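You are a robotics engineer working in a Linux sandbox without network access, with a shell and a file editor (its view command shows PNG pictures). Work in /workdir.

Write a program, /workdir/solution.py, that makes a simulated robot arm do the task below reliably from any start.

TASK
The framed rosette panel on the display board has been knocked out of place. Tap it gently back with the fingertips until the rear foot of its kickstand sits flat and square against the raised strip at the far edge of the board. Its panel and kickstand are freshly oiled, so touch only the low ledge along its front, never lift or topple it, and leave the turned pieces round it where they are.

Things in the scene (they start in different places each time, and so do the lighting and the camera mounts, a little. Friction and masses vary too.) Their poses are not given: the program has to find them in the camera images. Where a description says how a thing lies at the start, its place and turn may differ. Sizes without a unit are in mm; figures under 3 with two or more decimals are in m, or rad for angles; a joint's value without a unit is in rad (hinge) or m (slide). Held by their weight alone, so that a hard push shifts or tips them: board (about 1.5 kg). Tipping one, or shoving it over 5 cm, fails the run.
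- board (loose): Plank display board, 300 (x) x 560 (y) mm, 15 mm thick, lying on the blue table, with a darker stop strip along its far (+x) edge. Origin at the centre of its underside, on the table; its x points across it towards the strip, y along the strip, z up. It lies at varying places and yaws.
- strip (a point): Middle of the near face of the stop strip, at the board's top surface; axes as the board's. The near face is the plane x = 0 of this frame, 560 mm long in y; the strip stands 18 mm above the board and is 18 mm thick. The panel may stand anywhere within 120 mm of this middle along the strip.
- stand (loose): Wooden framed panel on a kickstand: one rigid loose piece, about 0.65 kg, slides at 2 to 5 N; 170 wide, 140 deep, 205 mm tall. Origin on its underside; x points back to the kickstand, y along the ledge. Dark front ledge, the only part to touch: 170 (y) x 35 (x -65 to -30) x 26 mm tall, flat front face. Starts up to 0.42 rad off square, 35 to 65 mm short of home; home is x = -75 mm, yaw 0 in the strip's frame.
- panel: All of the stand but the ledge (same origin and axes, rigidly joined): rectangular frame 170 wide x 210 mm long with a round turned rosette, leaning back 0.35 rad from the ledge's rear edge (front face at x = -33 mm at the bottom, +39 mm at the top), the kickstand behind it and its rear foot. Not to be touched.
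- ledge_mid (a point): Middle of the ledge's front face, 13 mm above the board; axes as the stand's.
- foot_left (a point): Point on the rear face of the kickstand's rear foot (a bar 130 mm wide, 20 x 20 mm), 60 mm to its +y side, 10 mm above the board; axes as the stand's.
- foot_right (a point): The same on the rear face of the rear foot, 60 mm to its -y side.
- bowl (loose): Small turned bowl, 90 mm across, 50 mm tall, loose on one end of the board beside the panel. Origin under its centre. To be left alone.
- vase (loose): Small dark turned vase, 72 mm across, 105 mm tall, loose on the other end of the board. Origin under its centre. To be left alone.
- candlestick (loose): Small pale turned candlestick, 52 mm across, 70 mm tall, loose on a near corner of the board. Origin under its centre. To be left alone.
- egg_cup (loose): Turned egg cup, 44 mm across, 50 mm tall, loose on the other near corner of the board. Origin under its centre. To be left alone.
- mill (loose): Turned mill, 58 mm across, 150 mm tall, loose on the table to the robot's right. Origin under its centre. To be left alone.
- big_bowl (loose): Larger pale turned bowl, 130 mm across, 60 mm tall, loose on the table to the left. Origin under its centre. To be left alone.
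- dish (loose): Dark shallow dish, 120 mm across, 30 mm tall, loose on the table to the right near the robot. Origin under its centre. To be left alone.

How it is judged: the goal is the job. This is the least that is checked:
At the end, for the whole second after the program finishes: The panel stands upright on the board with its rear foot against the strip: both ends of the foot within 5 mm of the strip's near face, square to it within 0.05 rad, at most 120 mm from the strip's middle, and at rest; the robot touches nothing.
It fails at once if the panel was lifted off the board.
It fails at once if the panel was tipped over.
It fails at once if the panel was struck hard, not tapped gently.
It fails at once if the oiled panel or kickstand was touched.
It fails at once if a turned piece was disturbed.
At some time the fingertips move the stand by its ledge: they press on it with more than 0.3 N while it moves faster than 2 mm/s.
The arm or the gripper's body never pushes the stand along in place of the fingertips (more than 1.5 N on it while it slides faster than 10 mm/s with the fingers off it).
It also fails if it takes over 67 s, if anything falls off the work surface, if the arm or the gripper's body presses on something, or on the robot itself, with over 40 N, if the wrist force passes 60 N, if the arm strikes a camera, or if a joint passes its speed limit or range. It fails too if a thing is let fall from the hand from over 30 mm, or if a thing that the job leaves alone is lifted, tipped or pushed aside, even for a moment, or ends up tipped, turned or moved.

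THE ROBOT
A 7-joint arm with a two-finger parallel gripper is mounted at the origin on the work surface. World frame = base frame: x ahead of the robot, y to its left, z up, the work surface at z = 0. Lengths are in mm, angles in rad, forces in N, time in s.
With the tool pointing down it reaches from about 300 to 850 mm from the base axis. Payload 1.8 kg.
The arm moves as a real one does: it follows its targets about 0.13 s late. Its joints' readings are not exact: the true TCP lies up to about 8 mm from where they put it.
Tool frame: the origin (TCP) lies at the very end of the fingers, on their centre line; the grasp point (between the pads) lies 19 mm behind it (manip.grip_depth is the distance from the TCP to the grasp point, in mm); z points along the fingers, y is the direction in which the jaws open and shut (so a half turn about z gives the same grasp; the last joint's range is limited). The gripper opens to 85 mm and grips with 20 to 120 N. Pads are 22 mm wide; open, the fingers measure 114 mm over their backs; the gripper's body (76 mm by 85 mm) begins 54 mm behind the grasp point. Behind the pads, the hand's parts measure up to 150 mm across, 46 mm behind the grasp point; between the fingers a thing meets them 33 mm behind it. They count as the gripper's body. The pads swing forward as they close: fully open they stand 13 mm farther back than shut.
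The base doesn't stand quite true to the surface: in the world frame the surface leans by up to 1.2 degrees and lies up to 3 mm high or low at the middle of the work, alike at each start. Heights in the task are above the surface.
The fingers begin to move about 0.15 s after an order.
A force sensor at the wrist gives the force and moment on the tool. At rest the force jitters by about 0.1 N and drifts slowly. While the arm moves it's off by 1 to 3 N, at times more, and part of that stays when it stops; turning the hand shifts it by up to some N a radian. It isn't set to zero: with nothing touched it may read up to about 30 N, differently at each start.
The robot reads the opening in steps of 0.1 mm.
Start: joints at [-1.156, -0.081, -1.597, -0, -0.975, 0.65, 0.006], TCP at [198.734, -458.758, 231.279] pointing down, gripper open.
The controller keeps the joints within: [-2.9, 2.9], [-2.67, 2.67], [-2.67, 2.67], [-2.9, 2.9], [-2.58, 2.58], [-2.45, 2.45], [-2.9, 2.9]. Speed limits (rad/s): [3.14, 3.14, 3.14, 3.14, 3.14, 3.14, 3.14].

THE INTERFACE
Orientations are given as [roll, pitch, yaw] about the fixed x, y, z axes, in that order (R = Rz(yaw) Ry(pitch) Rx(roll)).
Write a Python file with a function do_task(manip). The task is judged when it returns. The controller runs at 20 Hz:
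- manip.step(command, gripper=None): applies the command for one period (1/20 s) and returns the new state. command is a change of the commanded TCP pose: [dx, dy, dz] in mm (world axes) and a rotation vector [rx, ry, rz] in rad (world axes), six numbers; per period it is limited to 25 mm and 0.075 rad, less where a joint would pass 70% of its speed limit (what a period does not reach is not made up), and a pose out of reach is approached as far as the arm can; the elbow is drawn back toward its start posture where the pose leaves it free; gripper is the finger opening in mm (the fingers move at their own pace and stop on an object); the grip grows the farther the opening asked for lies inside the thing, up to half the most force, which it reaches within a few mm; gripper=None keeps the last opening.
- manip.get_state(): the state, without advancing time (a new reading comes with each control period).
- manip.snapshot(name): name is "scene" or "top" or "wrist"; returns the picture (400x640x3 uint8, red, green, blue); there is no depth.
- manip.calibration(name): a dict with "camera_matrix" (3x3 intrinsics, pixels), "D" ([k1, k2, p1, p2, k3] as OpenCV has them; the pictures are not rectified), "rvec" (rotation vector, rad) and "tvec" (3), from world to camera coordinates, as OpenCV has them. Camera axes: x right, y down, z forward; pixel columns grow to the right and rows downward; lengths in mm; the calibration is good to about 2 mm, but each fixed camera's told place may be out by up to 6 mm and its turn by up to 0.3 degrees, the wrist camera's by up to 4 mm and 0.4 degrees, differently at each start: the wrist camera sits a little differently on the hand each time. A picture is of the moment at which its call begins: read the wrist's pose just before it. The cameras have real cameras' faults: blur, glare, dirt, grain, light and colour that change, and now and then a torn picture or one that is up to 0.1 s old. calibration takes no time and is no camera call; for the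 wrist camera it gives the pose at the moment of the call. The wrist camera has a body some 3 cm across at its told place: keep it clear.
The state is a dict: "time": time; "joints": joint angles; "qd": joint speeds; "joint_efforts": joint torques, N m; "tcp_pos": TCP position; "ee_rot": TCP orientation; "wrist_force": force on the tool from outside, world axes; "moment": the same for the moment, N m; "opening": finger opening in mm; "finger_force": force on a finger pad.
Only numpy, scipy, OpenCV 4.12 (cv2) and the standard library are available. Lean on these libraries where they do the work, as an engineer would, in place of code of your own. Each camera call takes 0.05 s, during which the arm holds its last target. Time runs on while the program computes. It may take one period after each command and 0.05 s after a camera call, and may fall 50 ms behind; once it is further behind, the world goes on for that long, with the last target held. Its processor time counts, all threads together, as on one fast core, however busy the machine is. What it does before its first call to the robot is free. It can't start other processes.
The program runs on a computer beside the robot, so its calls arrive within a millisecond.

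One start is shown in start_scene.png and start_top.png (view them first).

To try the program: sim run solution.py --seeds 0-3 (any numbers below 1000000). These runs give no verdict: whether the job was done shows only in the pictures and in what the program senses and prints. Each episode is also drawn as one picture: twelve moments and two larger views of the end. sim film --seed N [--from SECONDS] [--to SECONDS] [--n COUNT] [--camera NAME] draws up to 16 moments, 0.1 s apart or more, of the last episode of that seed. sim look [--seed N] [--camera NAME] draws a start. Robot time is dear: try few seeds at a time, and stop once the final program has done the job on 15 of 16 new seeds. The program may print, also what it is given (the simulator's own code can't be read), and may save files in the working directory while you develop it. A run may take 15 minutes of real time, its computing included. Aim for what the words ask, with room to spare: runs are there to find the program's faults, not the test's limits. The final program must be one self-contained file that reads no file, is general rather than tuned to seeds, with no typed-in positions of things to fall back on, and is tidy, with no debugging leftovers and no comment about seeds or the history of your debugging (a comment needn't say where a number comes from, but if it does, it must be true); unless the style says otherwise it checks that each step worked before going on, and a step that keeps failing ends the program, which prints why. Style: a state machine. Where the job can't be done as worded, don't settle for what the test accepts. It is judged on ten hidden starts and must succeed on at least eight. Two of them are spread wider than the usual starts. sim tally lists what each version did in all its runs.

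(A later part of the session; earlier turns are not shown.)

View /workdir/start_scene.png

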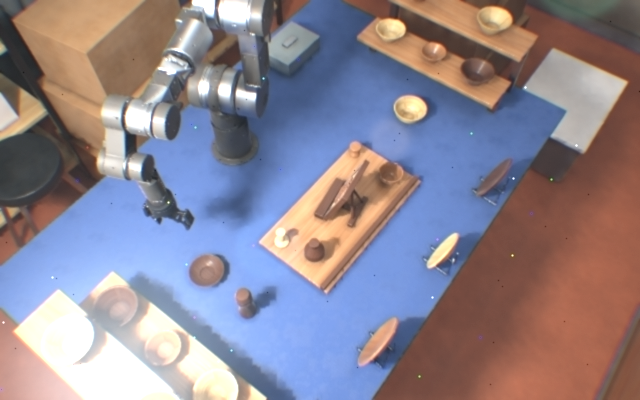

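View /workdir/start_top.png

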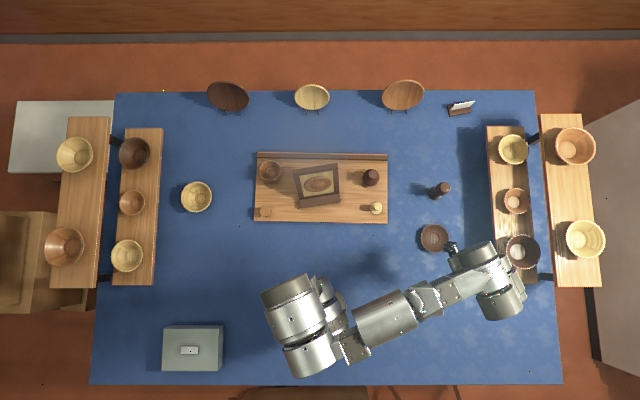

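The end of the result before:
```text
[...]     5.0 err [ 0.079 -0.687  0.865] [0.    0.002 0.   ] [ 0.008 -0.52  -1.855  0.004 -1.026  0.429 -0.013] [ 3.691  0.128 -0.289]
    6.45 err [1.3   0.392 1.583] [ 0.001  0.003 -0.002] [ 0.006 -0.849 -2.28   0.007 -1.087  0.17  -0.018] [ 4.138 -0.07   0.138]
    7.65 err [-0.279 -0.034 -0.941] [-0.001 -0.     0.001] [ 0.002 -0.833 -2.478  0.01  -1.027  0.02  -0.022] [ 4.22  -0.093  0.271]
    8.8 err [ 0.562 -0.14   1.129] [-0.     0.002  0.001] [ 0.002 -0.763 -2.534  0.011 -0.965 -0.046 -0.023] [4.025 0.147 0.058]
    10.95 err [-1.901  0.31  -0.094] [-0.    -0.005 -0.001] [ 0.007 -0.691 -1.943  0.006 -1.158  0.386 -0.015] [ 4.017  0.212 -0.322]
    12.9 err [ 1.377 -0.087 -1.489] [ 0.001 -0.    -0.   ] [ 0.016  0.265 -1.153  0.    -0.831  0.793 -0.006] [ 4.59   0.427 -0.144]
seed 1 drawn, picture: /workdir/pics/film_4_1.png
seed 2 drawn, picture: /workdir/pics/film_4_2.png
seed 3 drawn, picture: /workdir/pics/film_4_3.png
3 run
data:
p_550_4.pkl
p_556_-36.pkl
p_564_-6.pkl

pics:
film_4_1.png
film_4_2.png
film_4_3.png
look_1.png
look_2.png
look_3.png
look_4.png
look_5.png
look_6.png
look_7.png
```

```bash
cd /workdir; python3 -c "
import cv2,numpy as np,pickle,glob
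cols=[]
for f in sorted(glob.glob('data/p_*')):
  b,D=pickle.load(open(f,'rb'))
  cols.append(np.vstack([[d[4] for d in D if d[0]==t and d[1]=='wrist'][0][...,::-1] for t in 'ABCDE']))
cv2.imwrite('m.png',np.hstack(cols))
from scipy.spatial.transform import Rotation as R
for t,n,s,c,im in D:
  if n=='wrist':
    M=R.from_rotvec(c['rvec']).as_matrix();o=-M.T@c['tvec'];T=R.from_euler('xyz',s['ee_rot']).as_matrix()
    print(t,(T.T@(o-s['tcp_pos'])).round(2),R.from_matrix(T.T@M.T).as_rotvec().round(4))
"
```

View /workdir/m.png

View /workdir/pics/film_4_2.png

```text
start [  77.09   13.93 -143.39] [-0.2411 -0.2398  1.5567]
start [  77.09   13.93 -143.39] [-0.2411 -0.2399  1.5567]
A [  77.09   13.93 -143.39] [-0.2411 -0.2399  1.5567]
A [  77.09   13.93 -143.39] [-0.2411 -0.2399  1.5567]
A [  77.09   13.93 -143.39] [-0.2411 -0.2399  1.5567]
B [  77.09   13.93 -143.39] [-0.2411 -0.2399  1.5567]
B [  77.09   13.93 -143.39] [-0.2411 -0.2399  1.5567]
B [  77.09   13.93 -143.39] [-0.2411 -0.2399  1.5567]
C [  77.09   13.93 -143.39] [-0.2411 -0.2399  1.5567]
C [  77.09   13.93 -143.39] [-0.2411 -0.2399  1.5567]
C [  77.09   13.93 -143.39] [-0.2411 -0.2399  1.5567]
D [  77.09   13.93 -143.39] [-0.2411 -0.2399  1.5567]
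D [  77.09   13.93 -143.39] [-0.2411 -0.2399  1.5567]
D [  77.09   13.93 -143.39] [-0.2411 -0.2399  1.5567]
E [  77.09   13.93 -143.39] [-0.2411 -0.2399  1.5567]
E [  77.09   13.93 -143.39] [-0.2411 -0.2399  1.5567]
```

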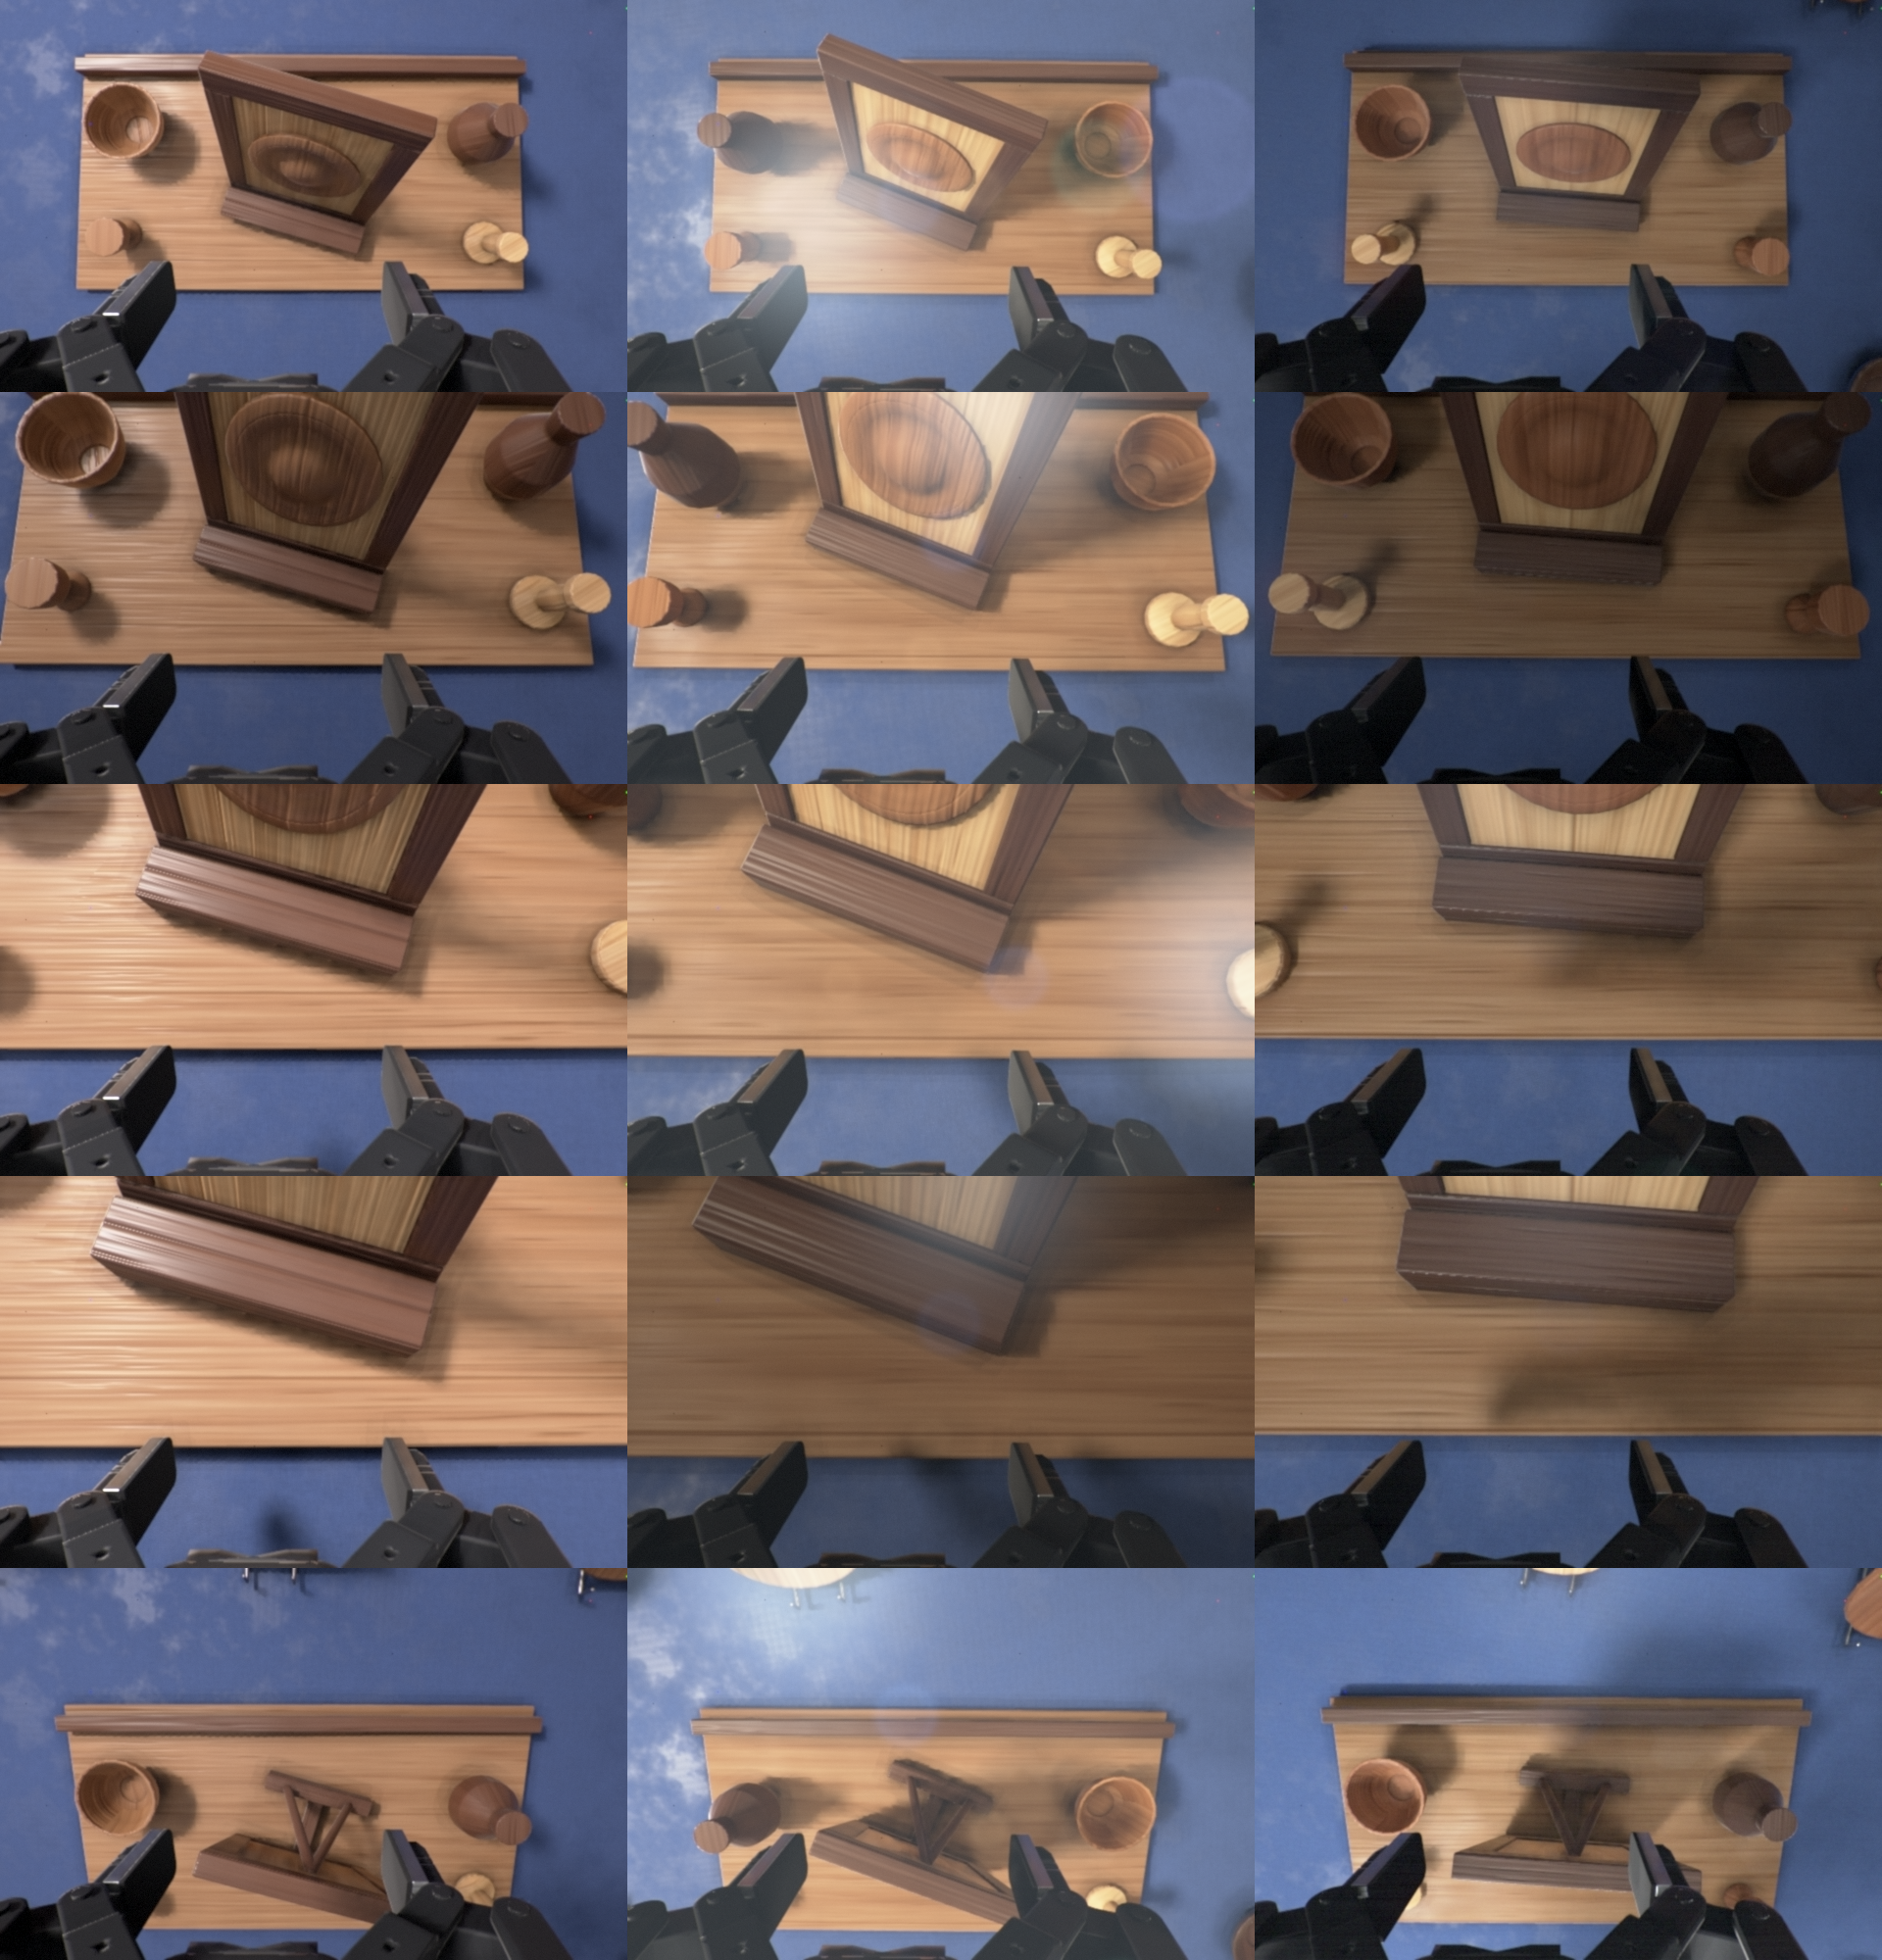

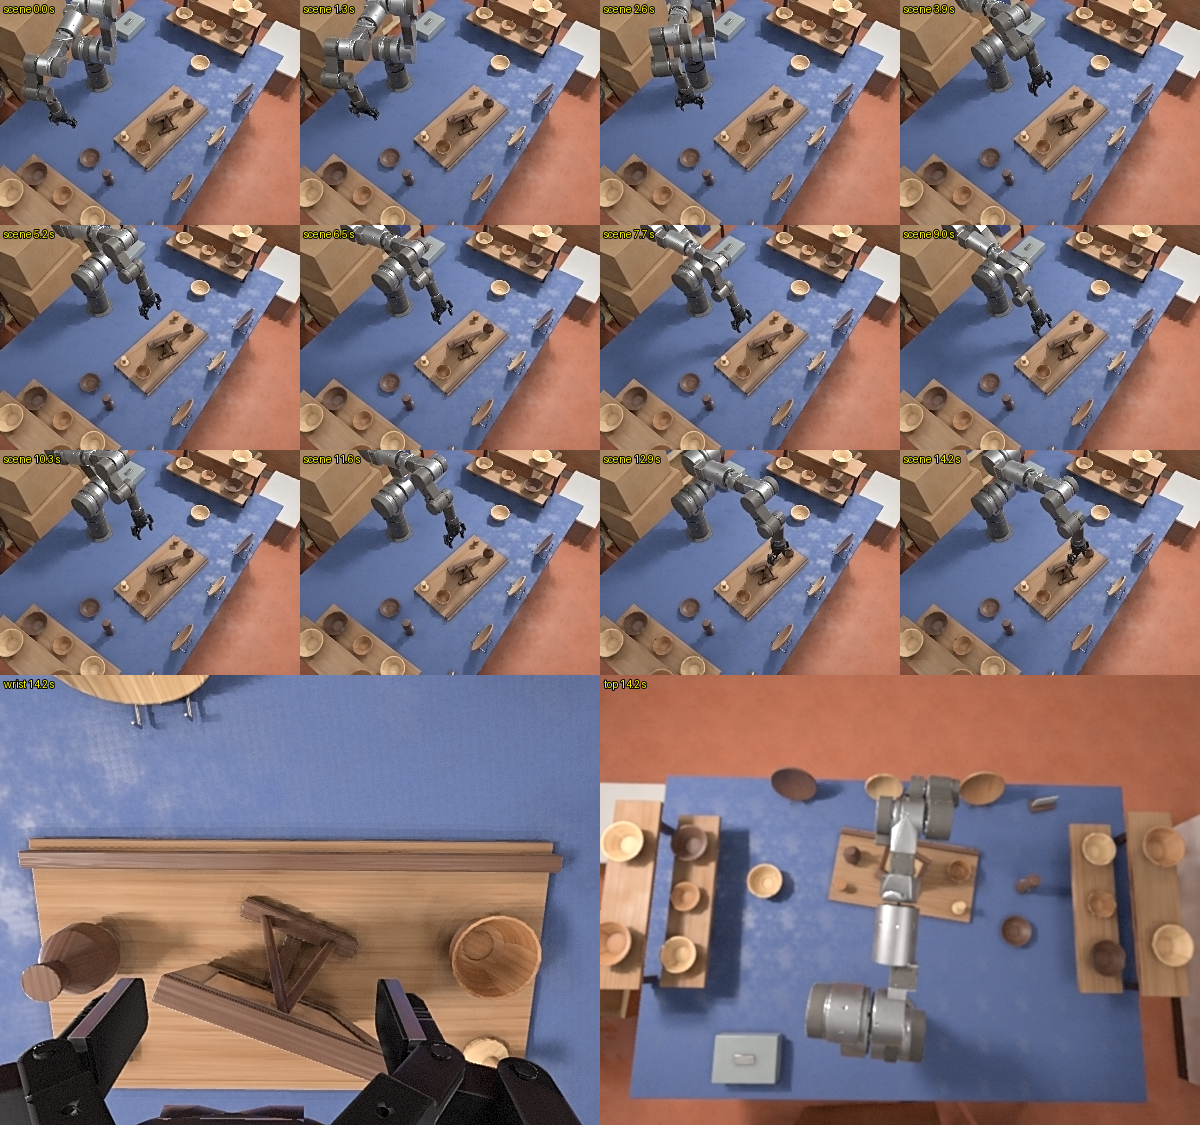

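```bash
cd /workdir; python3 -c "
import cv2,numpy as np,pickle,glob
cols=[]
for f in sorted(glob.glob('data/p_*')):
  b,D=pickle.load(open(f,'rb'))
  r=[]
  for t in 'ABD':
    im=[d[4] for d in D if d[0]==t and d[1]=='wrist'][0]
    L=np.log(cv2.GaussianBlur(im.astype(np.float32),(0,0),1)+4)
    r.append(np.clip((L[...,1]-L[...,2])*400+60,0,255))
    if t=='A': r.append(np.clip((L[...,0]-L[...,2])*200+100,0,255))
  cols.append(np.vstack(r))
cv2.imwrite('m.png',np.hstack(cols))
b,D=pickle.load(open('data/p_550_4.pkl','rb'))
a=[d[4] for d in D if d[0]=='A' and d[1]=='wrist'][0]
e=[d[4] for d in D if d[0]=='E' and d[1]=='wrist'][0]
cv2.imwrite('m2.png',cv2.resize(np.vstack([a[30:310,60:560],e[120:400,60:560]])[...,::-1],None,fx=3,fy=3,interpolation=cv2.INTER_CUBIC))
"
```

View /workdir/m.png

View /workdir/m2.png

```text
[ WARN:0@0.051] global loadsave.cpp:1063 imwrite_ Unsupported depth image for selected encoder is fallbacked to CV_8U.
```

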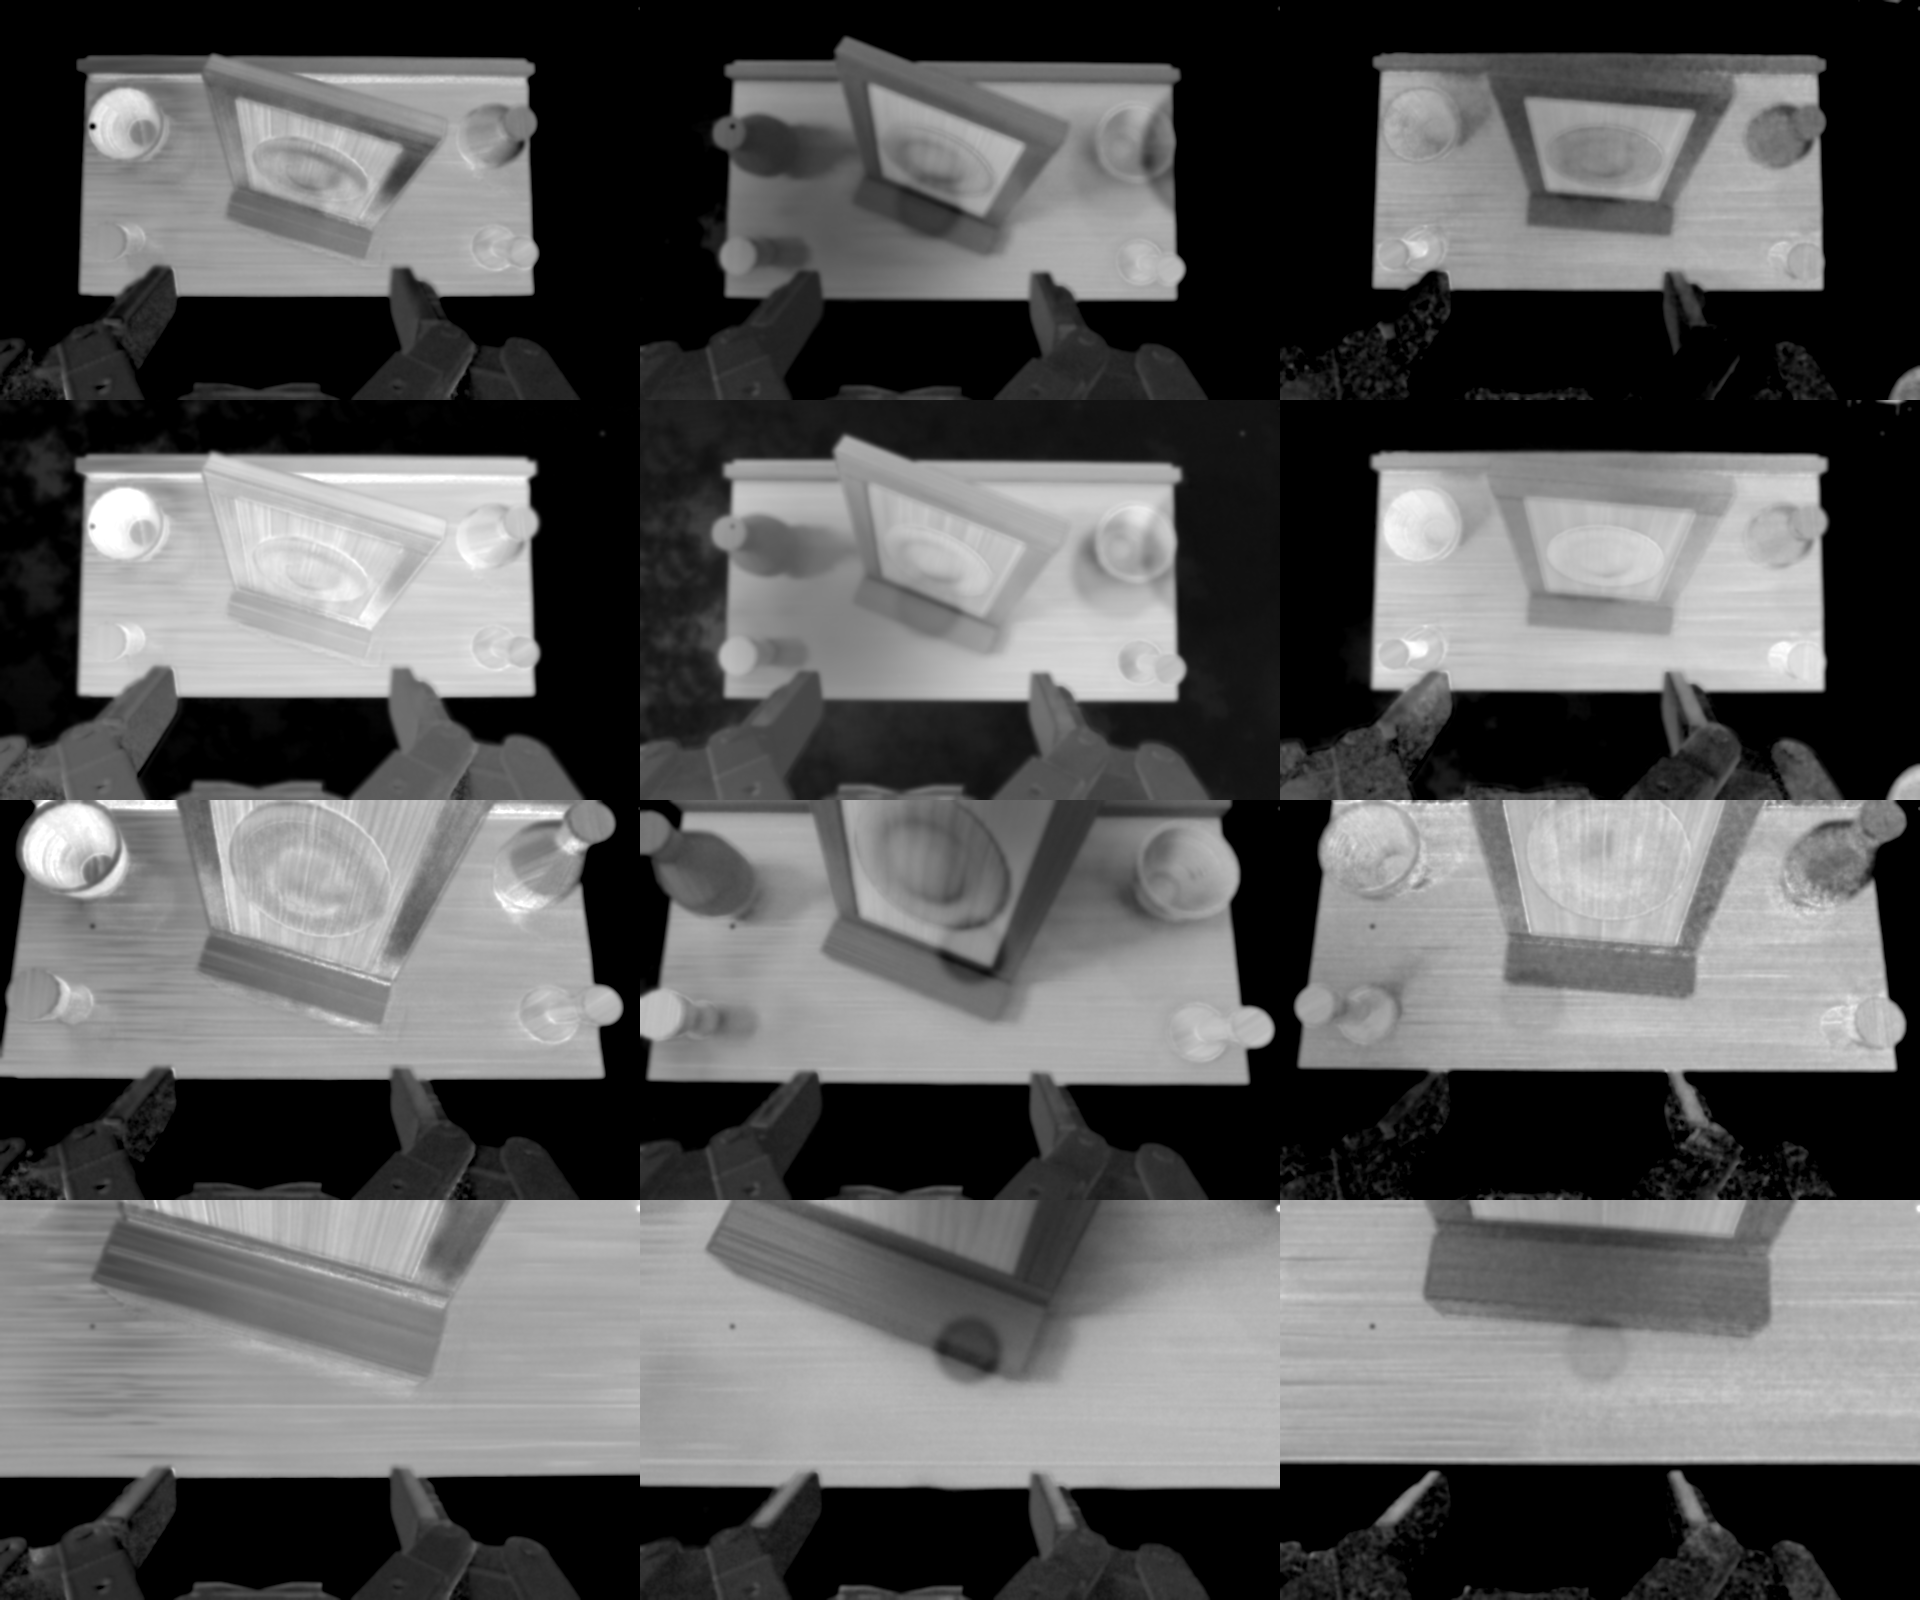

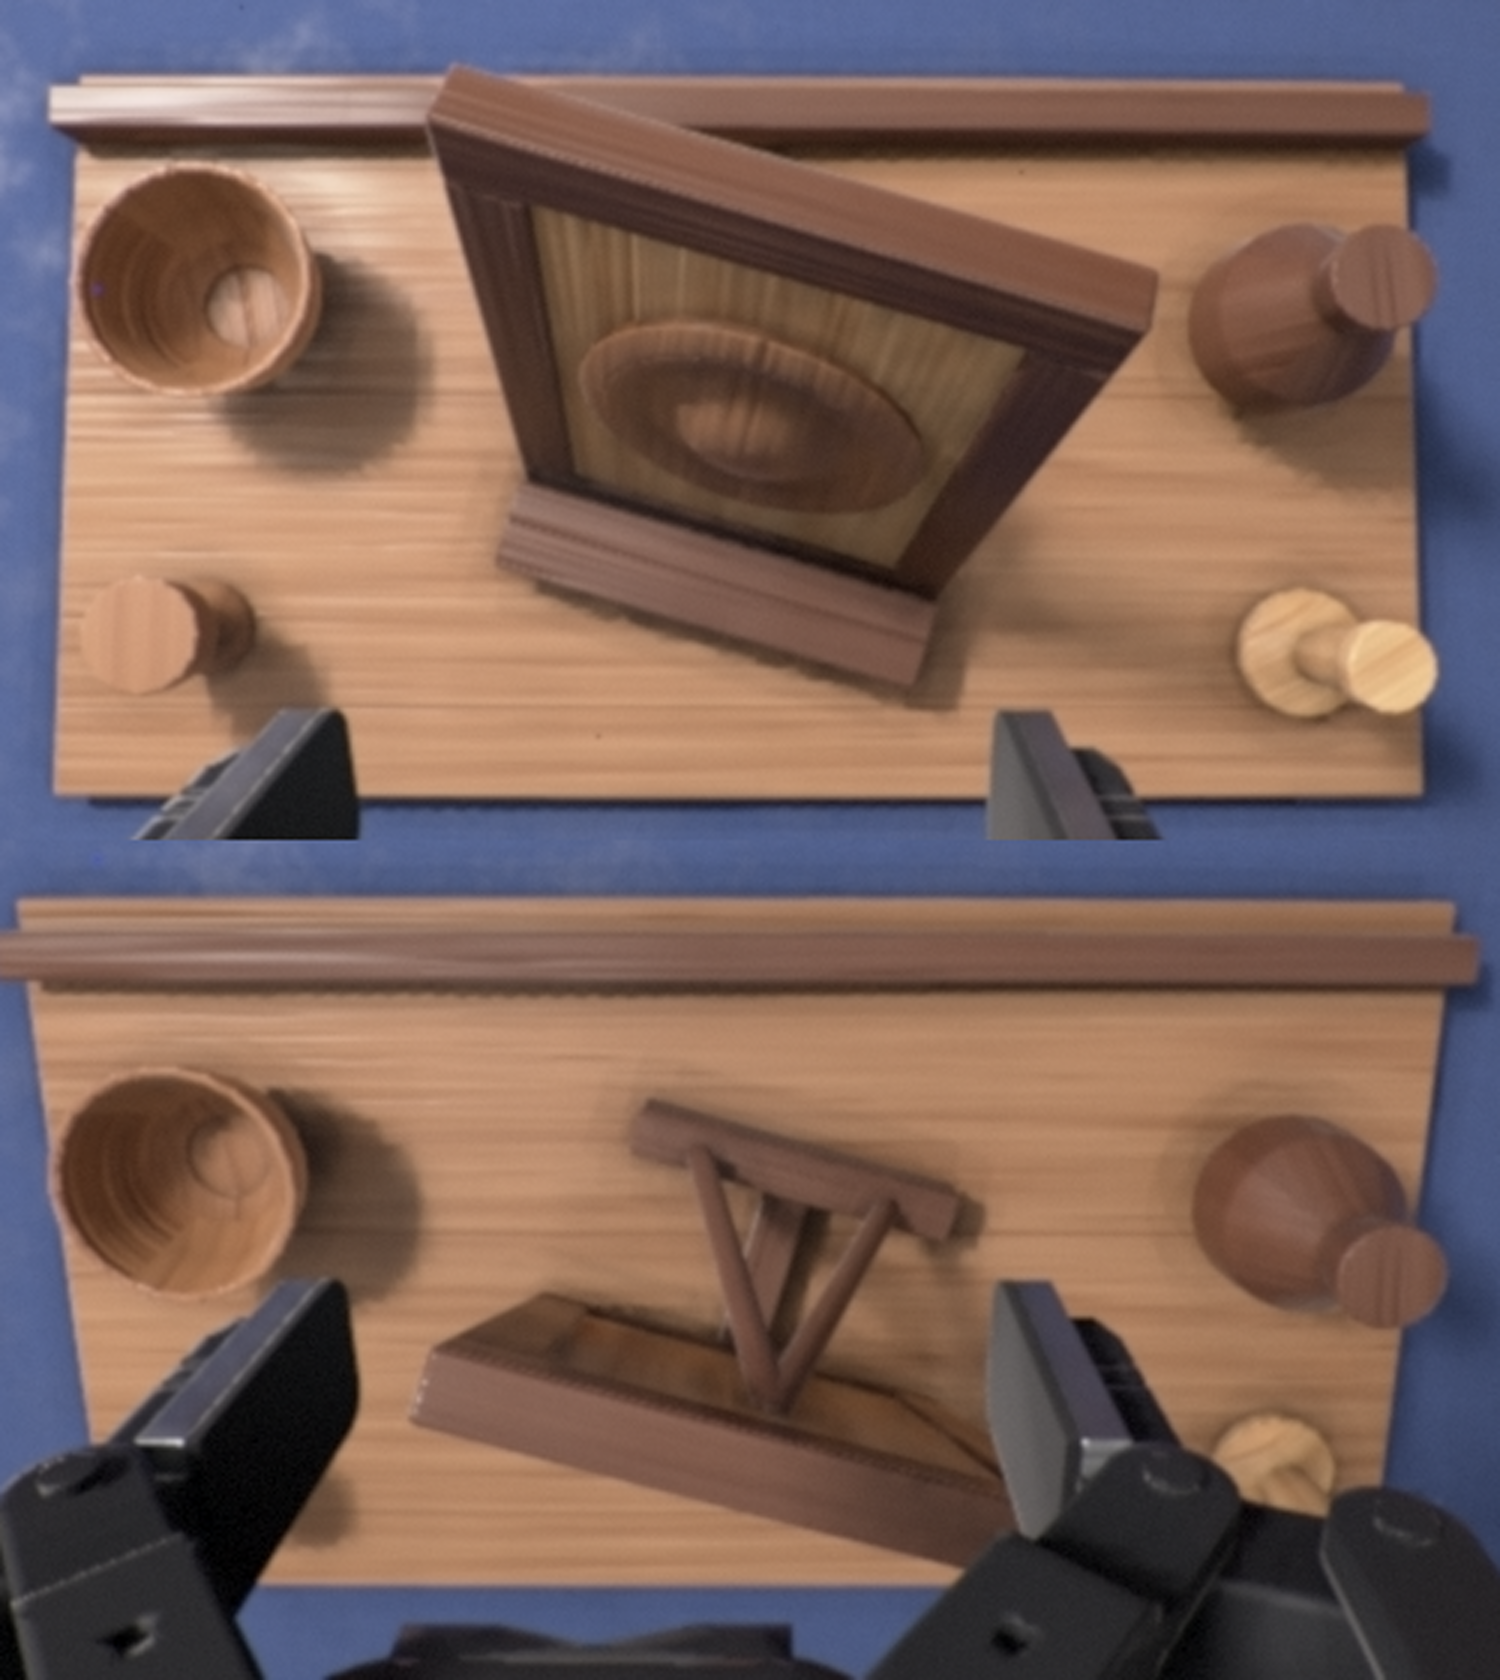

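```bash
cd /workdir; cat > meas.py <<'E'
import cv2,numpy as np,pickle,glob
from scipy.spatial.transform import Rotation as Rot
from scipy.optimize import least_squares
np.set_printoptions(precision=3,suppress=True,linewidth=150)
def proj(c,P): return cv2.projectPoints(np.float64(P).reshape(-1,1,3),c['rvec'],c['tvec'],c['camera_matrix'],c['D'])[0].reshape(-1,2)
def samp(F,uv): return cv2.remap(F,uv[...,0].astype('f4'),uv[...,1].astype('f4'),cv2.INTER_LINEAR,borderMode=cv2.BORDER_REPLICATE)
W=lambda q,P: Rot.from_euler('xyz',q[3:]).apply(P)+q[:3]
for f in sorted(glob.glob('data/p_*')):
  b,D=pickle.load(open(f,'rb'))
  for tag in 'AE':
    _,_,s,c,im=[d for d in D if d[0]==tag and d[1]=='wrist'][0]
    I=cv2.GaussianBlur(im.astype('f4'),(0,0),.8); F=I[...,0]-I[...,2]
    q=np.array([b[1],b[2],15,0,0,b[3]])
    C=np.array([[-150,-280,0],[150,-280,0],[150,280,0],[-150,280,0.]])
    t=np.linspace(.03,.97,60)[:,None]
    P=np.vstack([C[i]+t*(C[(i+1)%4]-C[i]) for i in range(4)]);N=np.repeat([[0,-1,0],[1,0,0],[0,1,0],[-1,0,0]],60,0)
    for r in (14,4,3):
      u=proj(c,W(q,P));n=proj(c,W(q,P+N))-u;n/=np.linalg.norm(n,axis=1)[:,None]
      o=np.arange(-r,r+.1,.25);pr=samp(F,u[:,None]+o[:,None]*n[:,None]);g=-np.gradient(pr,axis=1)
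      e=u+o[g.argmax(1)][:,None]*n
      q=least_squares(lambda q:((proj(c,W(q,P))-e)*n).sum(1),q,loss='cauchy',f_scale=.5,x_scale=[1,1,1,.003,.003,.003]).x
    print(f,tag,q,np.array(b[1:]))
    xs=np.arange(95,156,.5)
    for z in (0,18):
      G=np.array([[[x,y,z] for x in xs] for y in np.r_[np.arange(-250,-190,3),np.arange(190,250,3)]],float)
      pr=samp(I[...,1],proj(c,W(q,G.reshape(-1,3))).reshape(len(G),-1,2)).mean(0);g=np.gradient(pr)
      print('  z',z,[(xs[i],round(float(g[i]),1)) for i in range(1,len(g)-1) if abs(g[i])>1 and abs(g[i])>=max(abs(g[i-1]),abs(g[i+1]))])
E
python3 meas.py; for s in $(seq 10 33); do sim look --seed $s --camera top >/dev/null; done; python3 -c "
import cv2,numpy as np
ims=[cv2.resize(cv2.imread(f'pics/look_{i}.png')[125:255,215:425],None,fx=2,fy=2,interpolation=cv2.INTER_CUBIC) for i in range(8,32)]
cv2.imwrite('m.png',np.vstack([np.hstack(ims[i:i+4]) for i in range(0,24,4)]))"; ls pics
```

View /workdir/m.png

```text
data/p_550_4.pkl A [556.218   6.067  18.916   0.008   0.001   0.02 ] [550.433   4.91    0.022]
  z 0 [(np.float64(101.0), 1.2), (np.float64(102.0), 1.2), (np.float64(107.5), 2.6), (np.float64(114.0), -8.1), (np.float64(119.0), -3.7), (np.float64(128.0), 11.1), (np.float64(138.5), 1.4), (np.float64(143.5), -1.2), (np.float64(146.0), 3.2), (np.float64(150.0), -8.2), (np.float64(154.0), 1.0)]
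  z 18 [(np.float64(96.0), 2.0), (np.float64(100.0), 2.8), (np.float64(101.0), 2.8), (np.float64(107.0), -8.3), (np.float64(121.0), 10.9), (np.float64(129.5), 1.4), (np.float64(130.5), 1.4), (np.float64(135.5), -1.5), (np.float64(138.0), 2.9), (np.float64(141.5), -8.3), (np.float64(146.0), 1.0)]
data/p_550_4.pkl E [558.005   8.548  18.115   0.001   0.011   0.019] [550.433   4.91    0.022]
  z 0 [(np.float64(104.5), -2.2), (np.float64(112.5), -6.9), (np.float64(117.5), 4.2), (np.float64(124.5), 2.7), (np.float64(129.0), -2.2), (np.float64(136.5), 2.3), (np.float64(142.0), -1.5), (np.float64(145.5), 2.5), (np.float64(150.0), -6.2), (np.float64(154.5), 1.2)]
  z 18 [(np.float64(107.0), -2.2), (np.float64(115.0), -7.3), (np.float64(119.5), 4.1), (np.float64(126.0), 2.6), (np.float64(129.5), -1.8), (np.float64(138.0), 2.5), (np.float64(143.0), -1.4), (np.float64(146.0), 2.6), (np.float64(150.5), -6.7), (np.float64(155.0), 1.2)]
data/p_556_-36.pkl A [556.627 -40.882  15.204   0.001   0.001  -0.161] [556.846 -36.863  -0.153]
  z 0 [(np.float64(109.5), -1.3), (np.float64(120.5), -6.6), (np.float64(127.5), 3.7), (np.float64(146.0), 4.0), (np.float64(150.0), -3.3), (np.float64(154.0), 1.1)]
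  z 18 [(np.float64(103.0), -1.3), (np.float64(113.5), -6.9), (np.float64(120.5), 3.8), (np.float64(138.0), 4.3), (np.float64(142.0), -3.4), (np.float64(146.0), 1.1)]
data/p_556_-36.pkl E [557.779 -39.827  15.229  -0.003   0.002  -0.16 ] [556.846 -36.863  -0.153]
  z 0 [(np.float64(104.5), -1.2), (np.float64(117.0), -3.9), (np.float64(121.5), 1.5), (np.float64(135.0), -4.1), (np.float64(138.5), 3.8), (np.float64(149.0), -5.3), (np.float64(153.5), 3.1)]
  z 18 [(np.float64(107.5), -1.2), (np.float64(119.5), -4.0), (np.float64(124.0), 1.2), (np.float64(136.5), -4.5), (np.float64(140.0), 3.7), (np.float64(150.0), -5.4), (np.float64(154.5), 3.2)]
data/p_564_-6.pkl A [578.341 -17.092  15.858   0.004   0.006   0.154] [564.355  -6.004   0.157]
  z 0 [(np.float64(121.0), -4.0), (np.float64(127.5), 3.0), (np.float64(147.5), -1.4)]
  z 18 [(np.float64(113.5), -4.5), (np.float64(120.0), 3.1), (np.float64(139.0), -1.5), (np.float64(150.0), 1.3)]
data/p_564_-6.pkl E [581.558 -16.719  17.662   0.013  -0.002   0.152] [564.355  -6.004   0.157]
  z 0 [(np.float64(105.0), -1.7), (np.float64(120.0), -1.0), (np.float64(121.0), -1.1), (np.float64(128.5), 1.1), (np.float64(135.0), -2.6), (np.float64(149.5), -2.7), (np.float64(154.0), 1.5)]
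  z 18 [(np.float64(107.0), -1.7), (np.float64(116.0), -1.0), (np.float64(121.5), -1.4), (np.float64(136.0), -2.8), (np.float64(150.0), -2.9), (np.float64(154.5), 1.6)]
film_4_1.png
film_4_2.png
film_4_3.png
look_1.png
look_10.png
look_11.png
look_12.png
look_13.png
look_14.png
look_15.png
look_16.png
look_17.png
look_18.png
look_19.png
look_2.png
look_20.png
look_21.png
look_22.png
look_23.png
look_24.png
look_25.png
look_26.png
look_27.png
look_28.png
look_29.png
look_3.png
look_30.png
look_31.png
look_4.png
look_5.png
look_6.png
look_7.png
look_8.png
look_9.png
```

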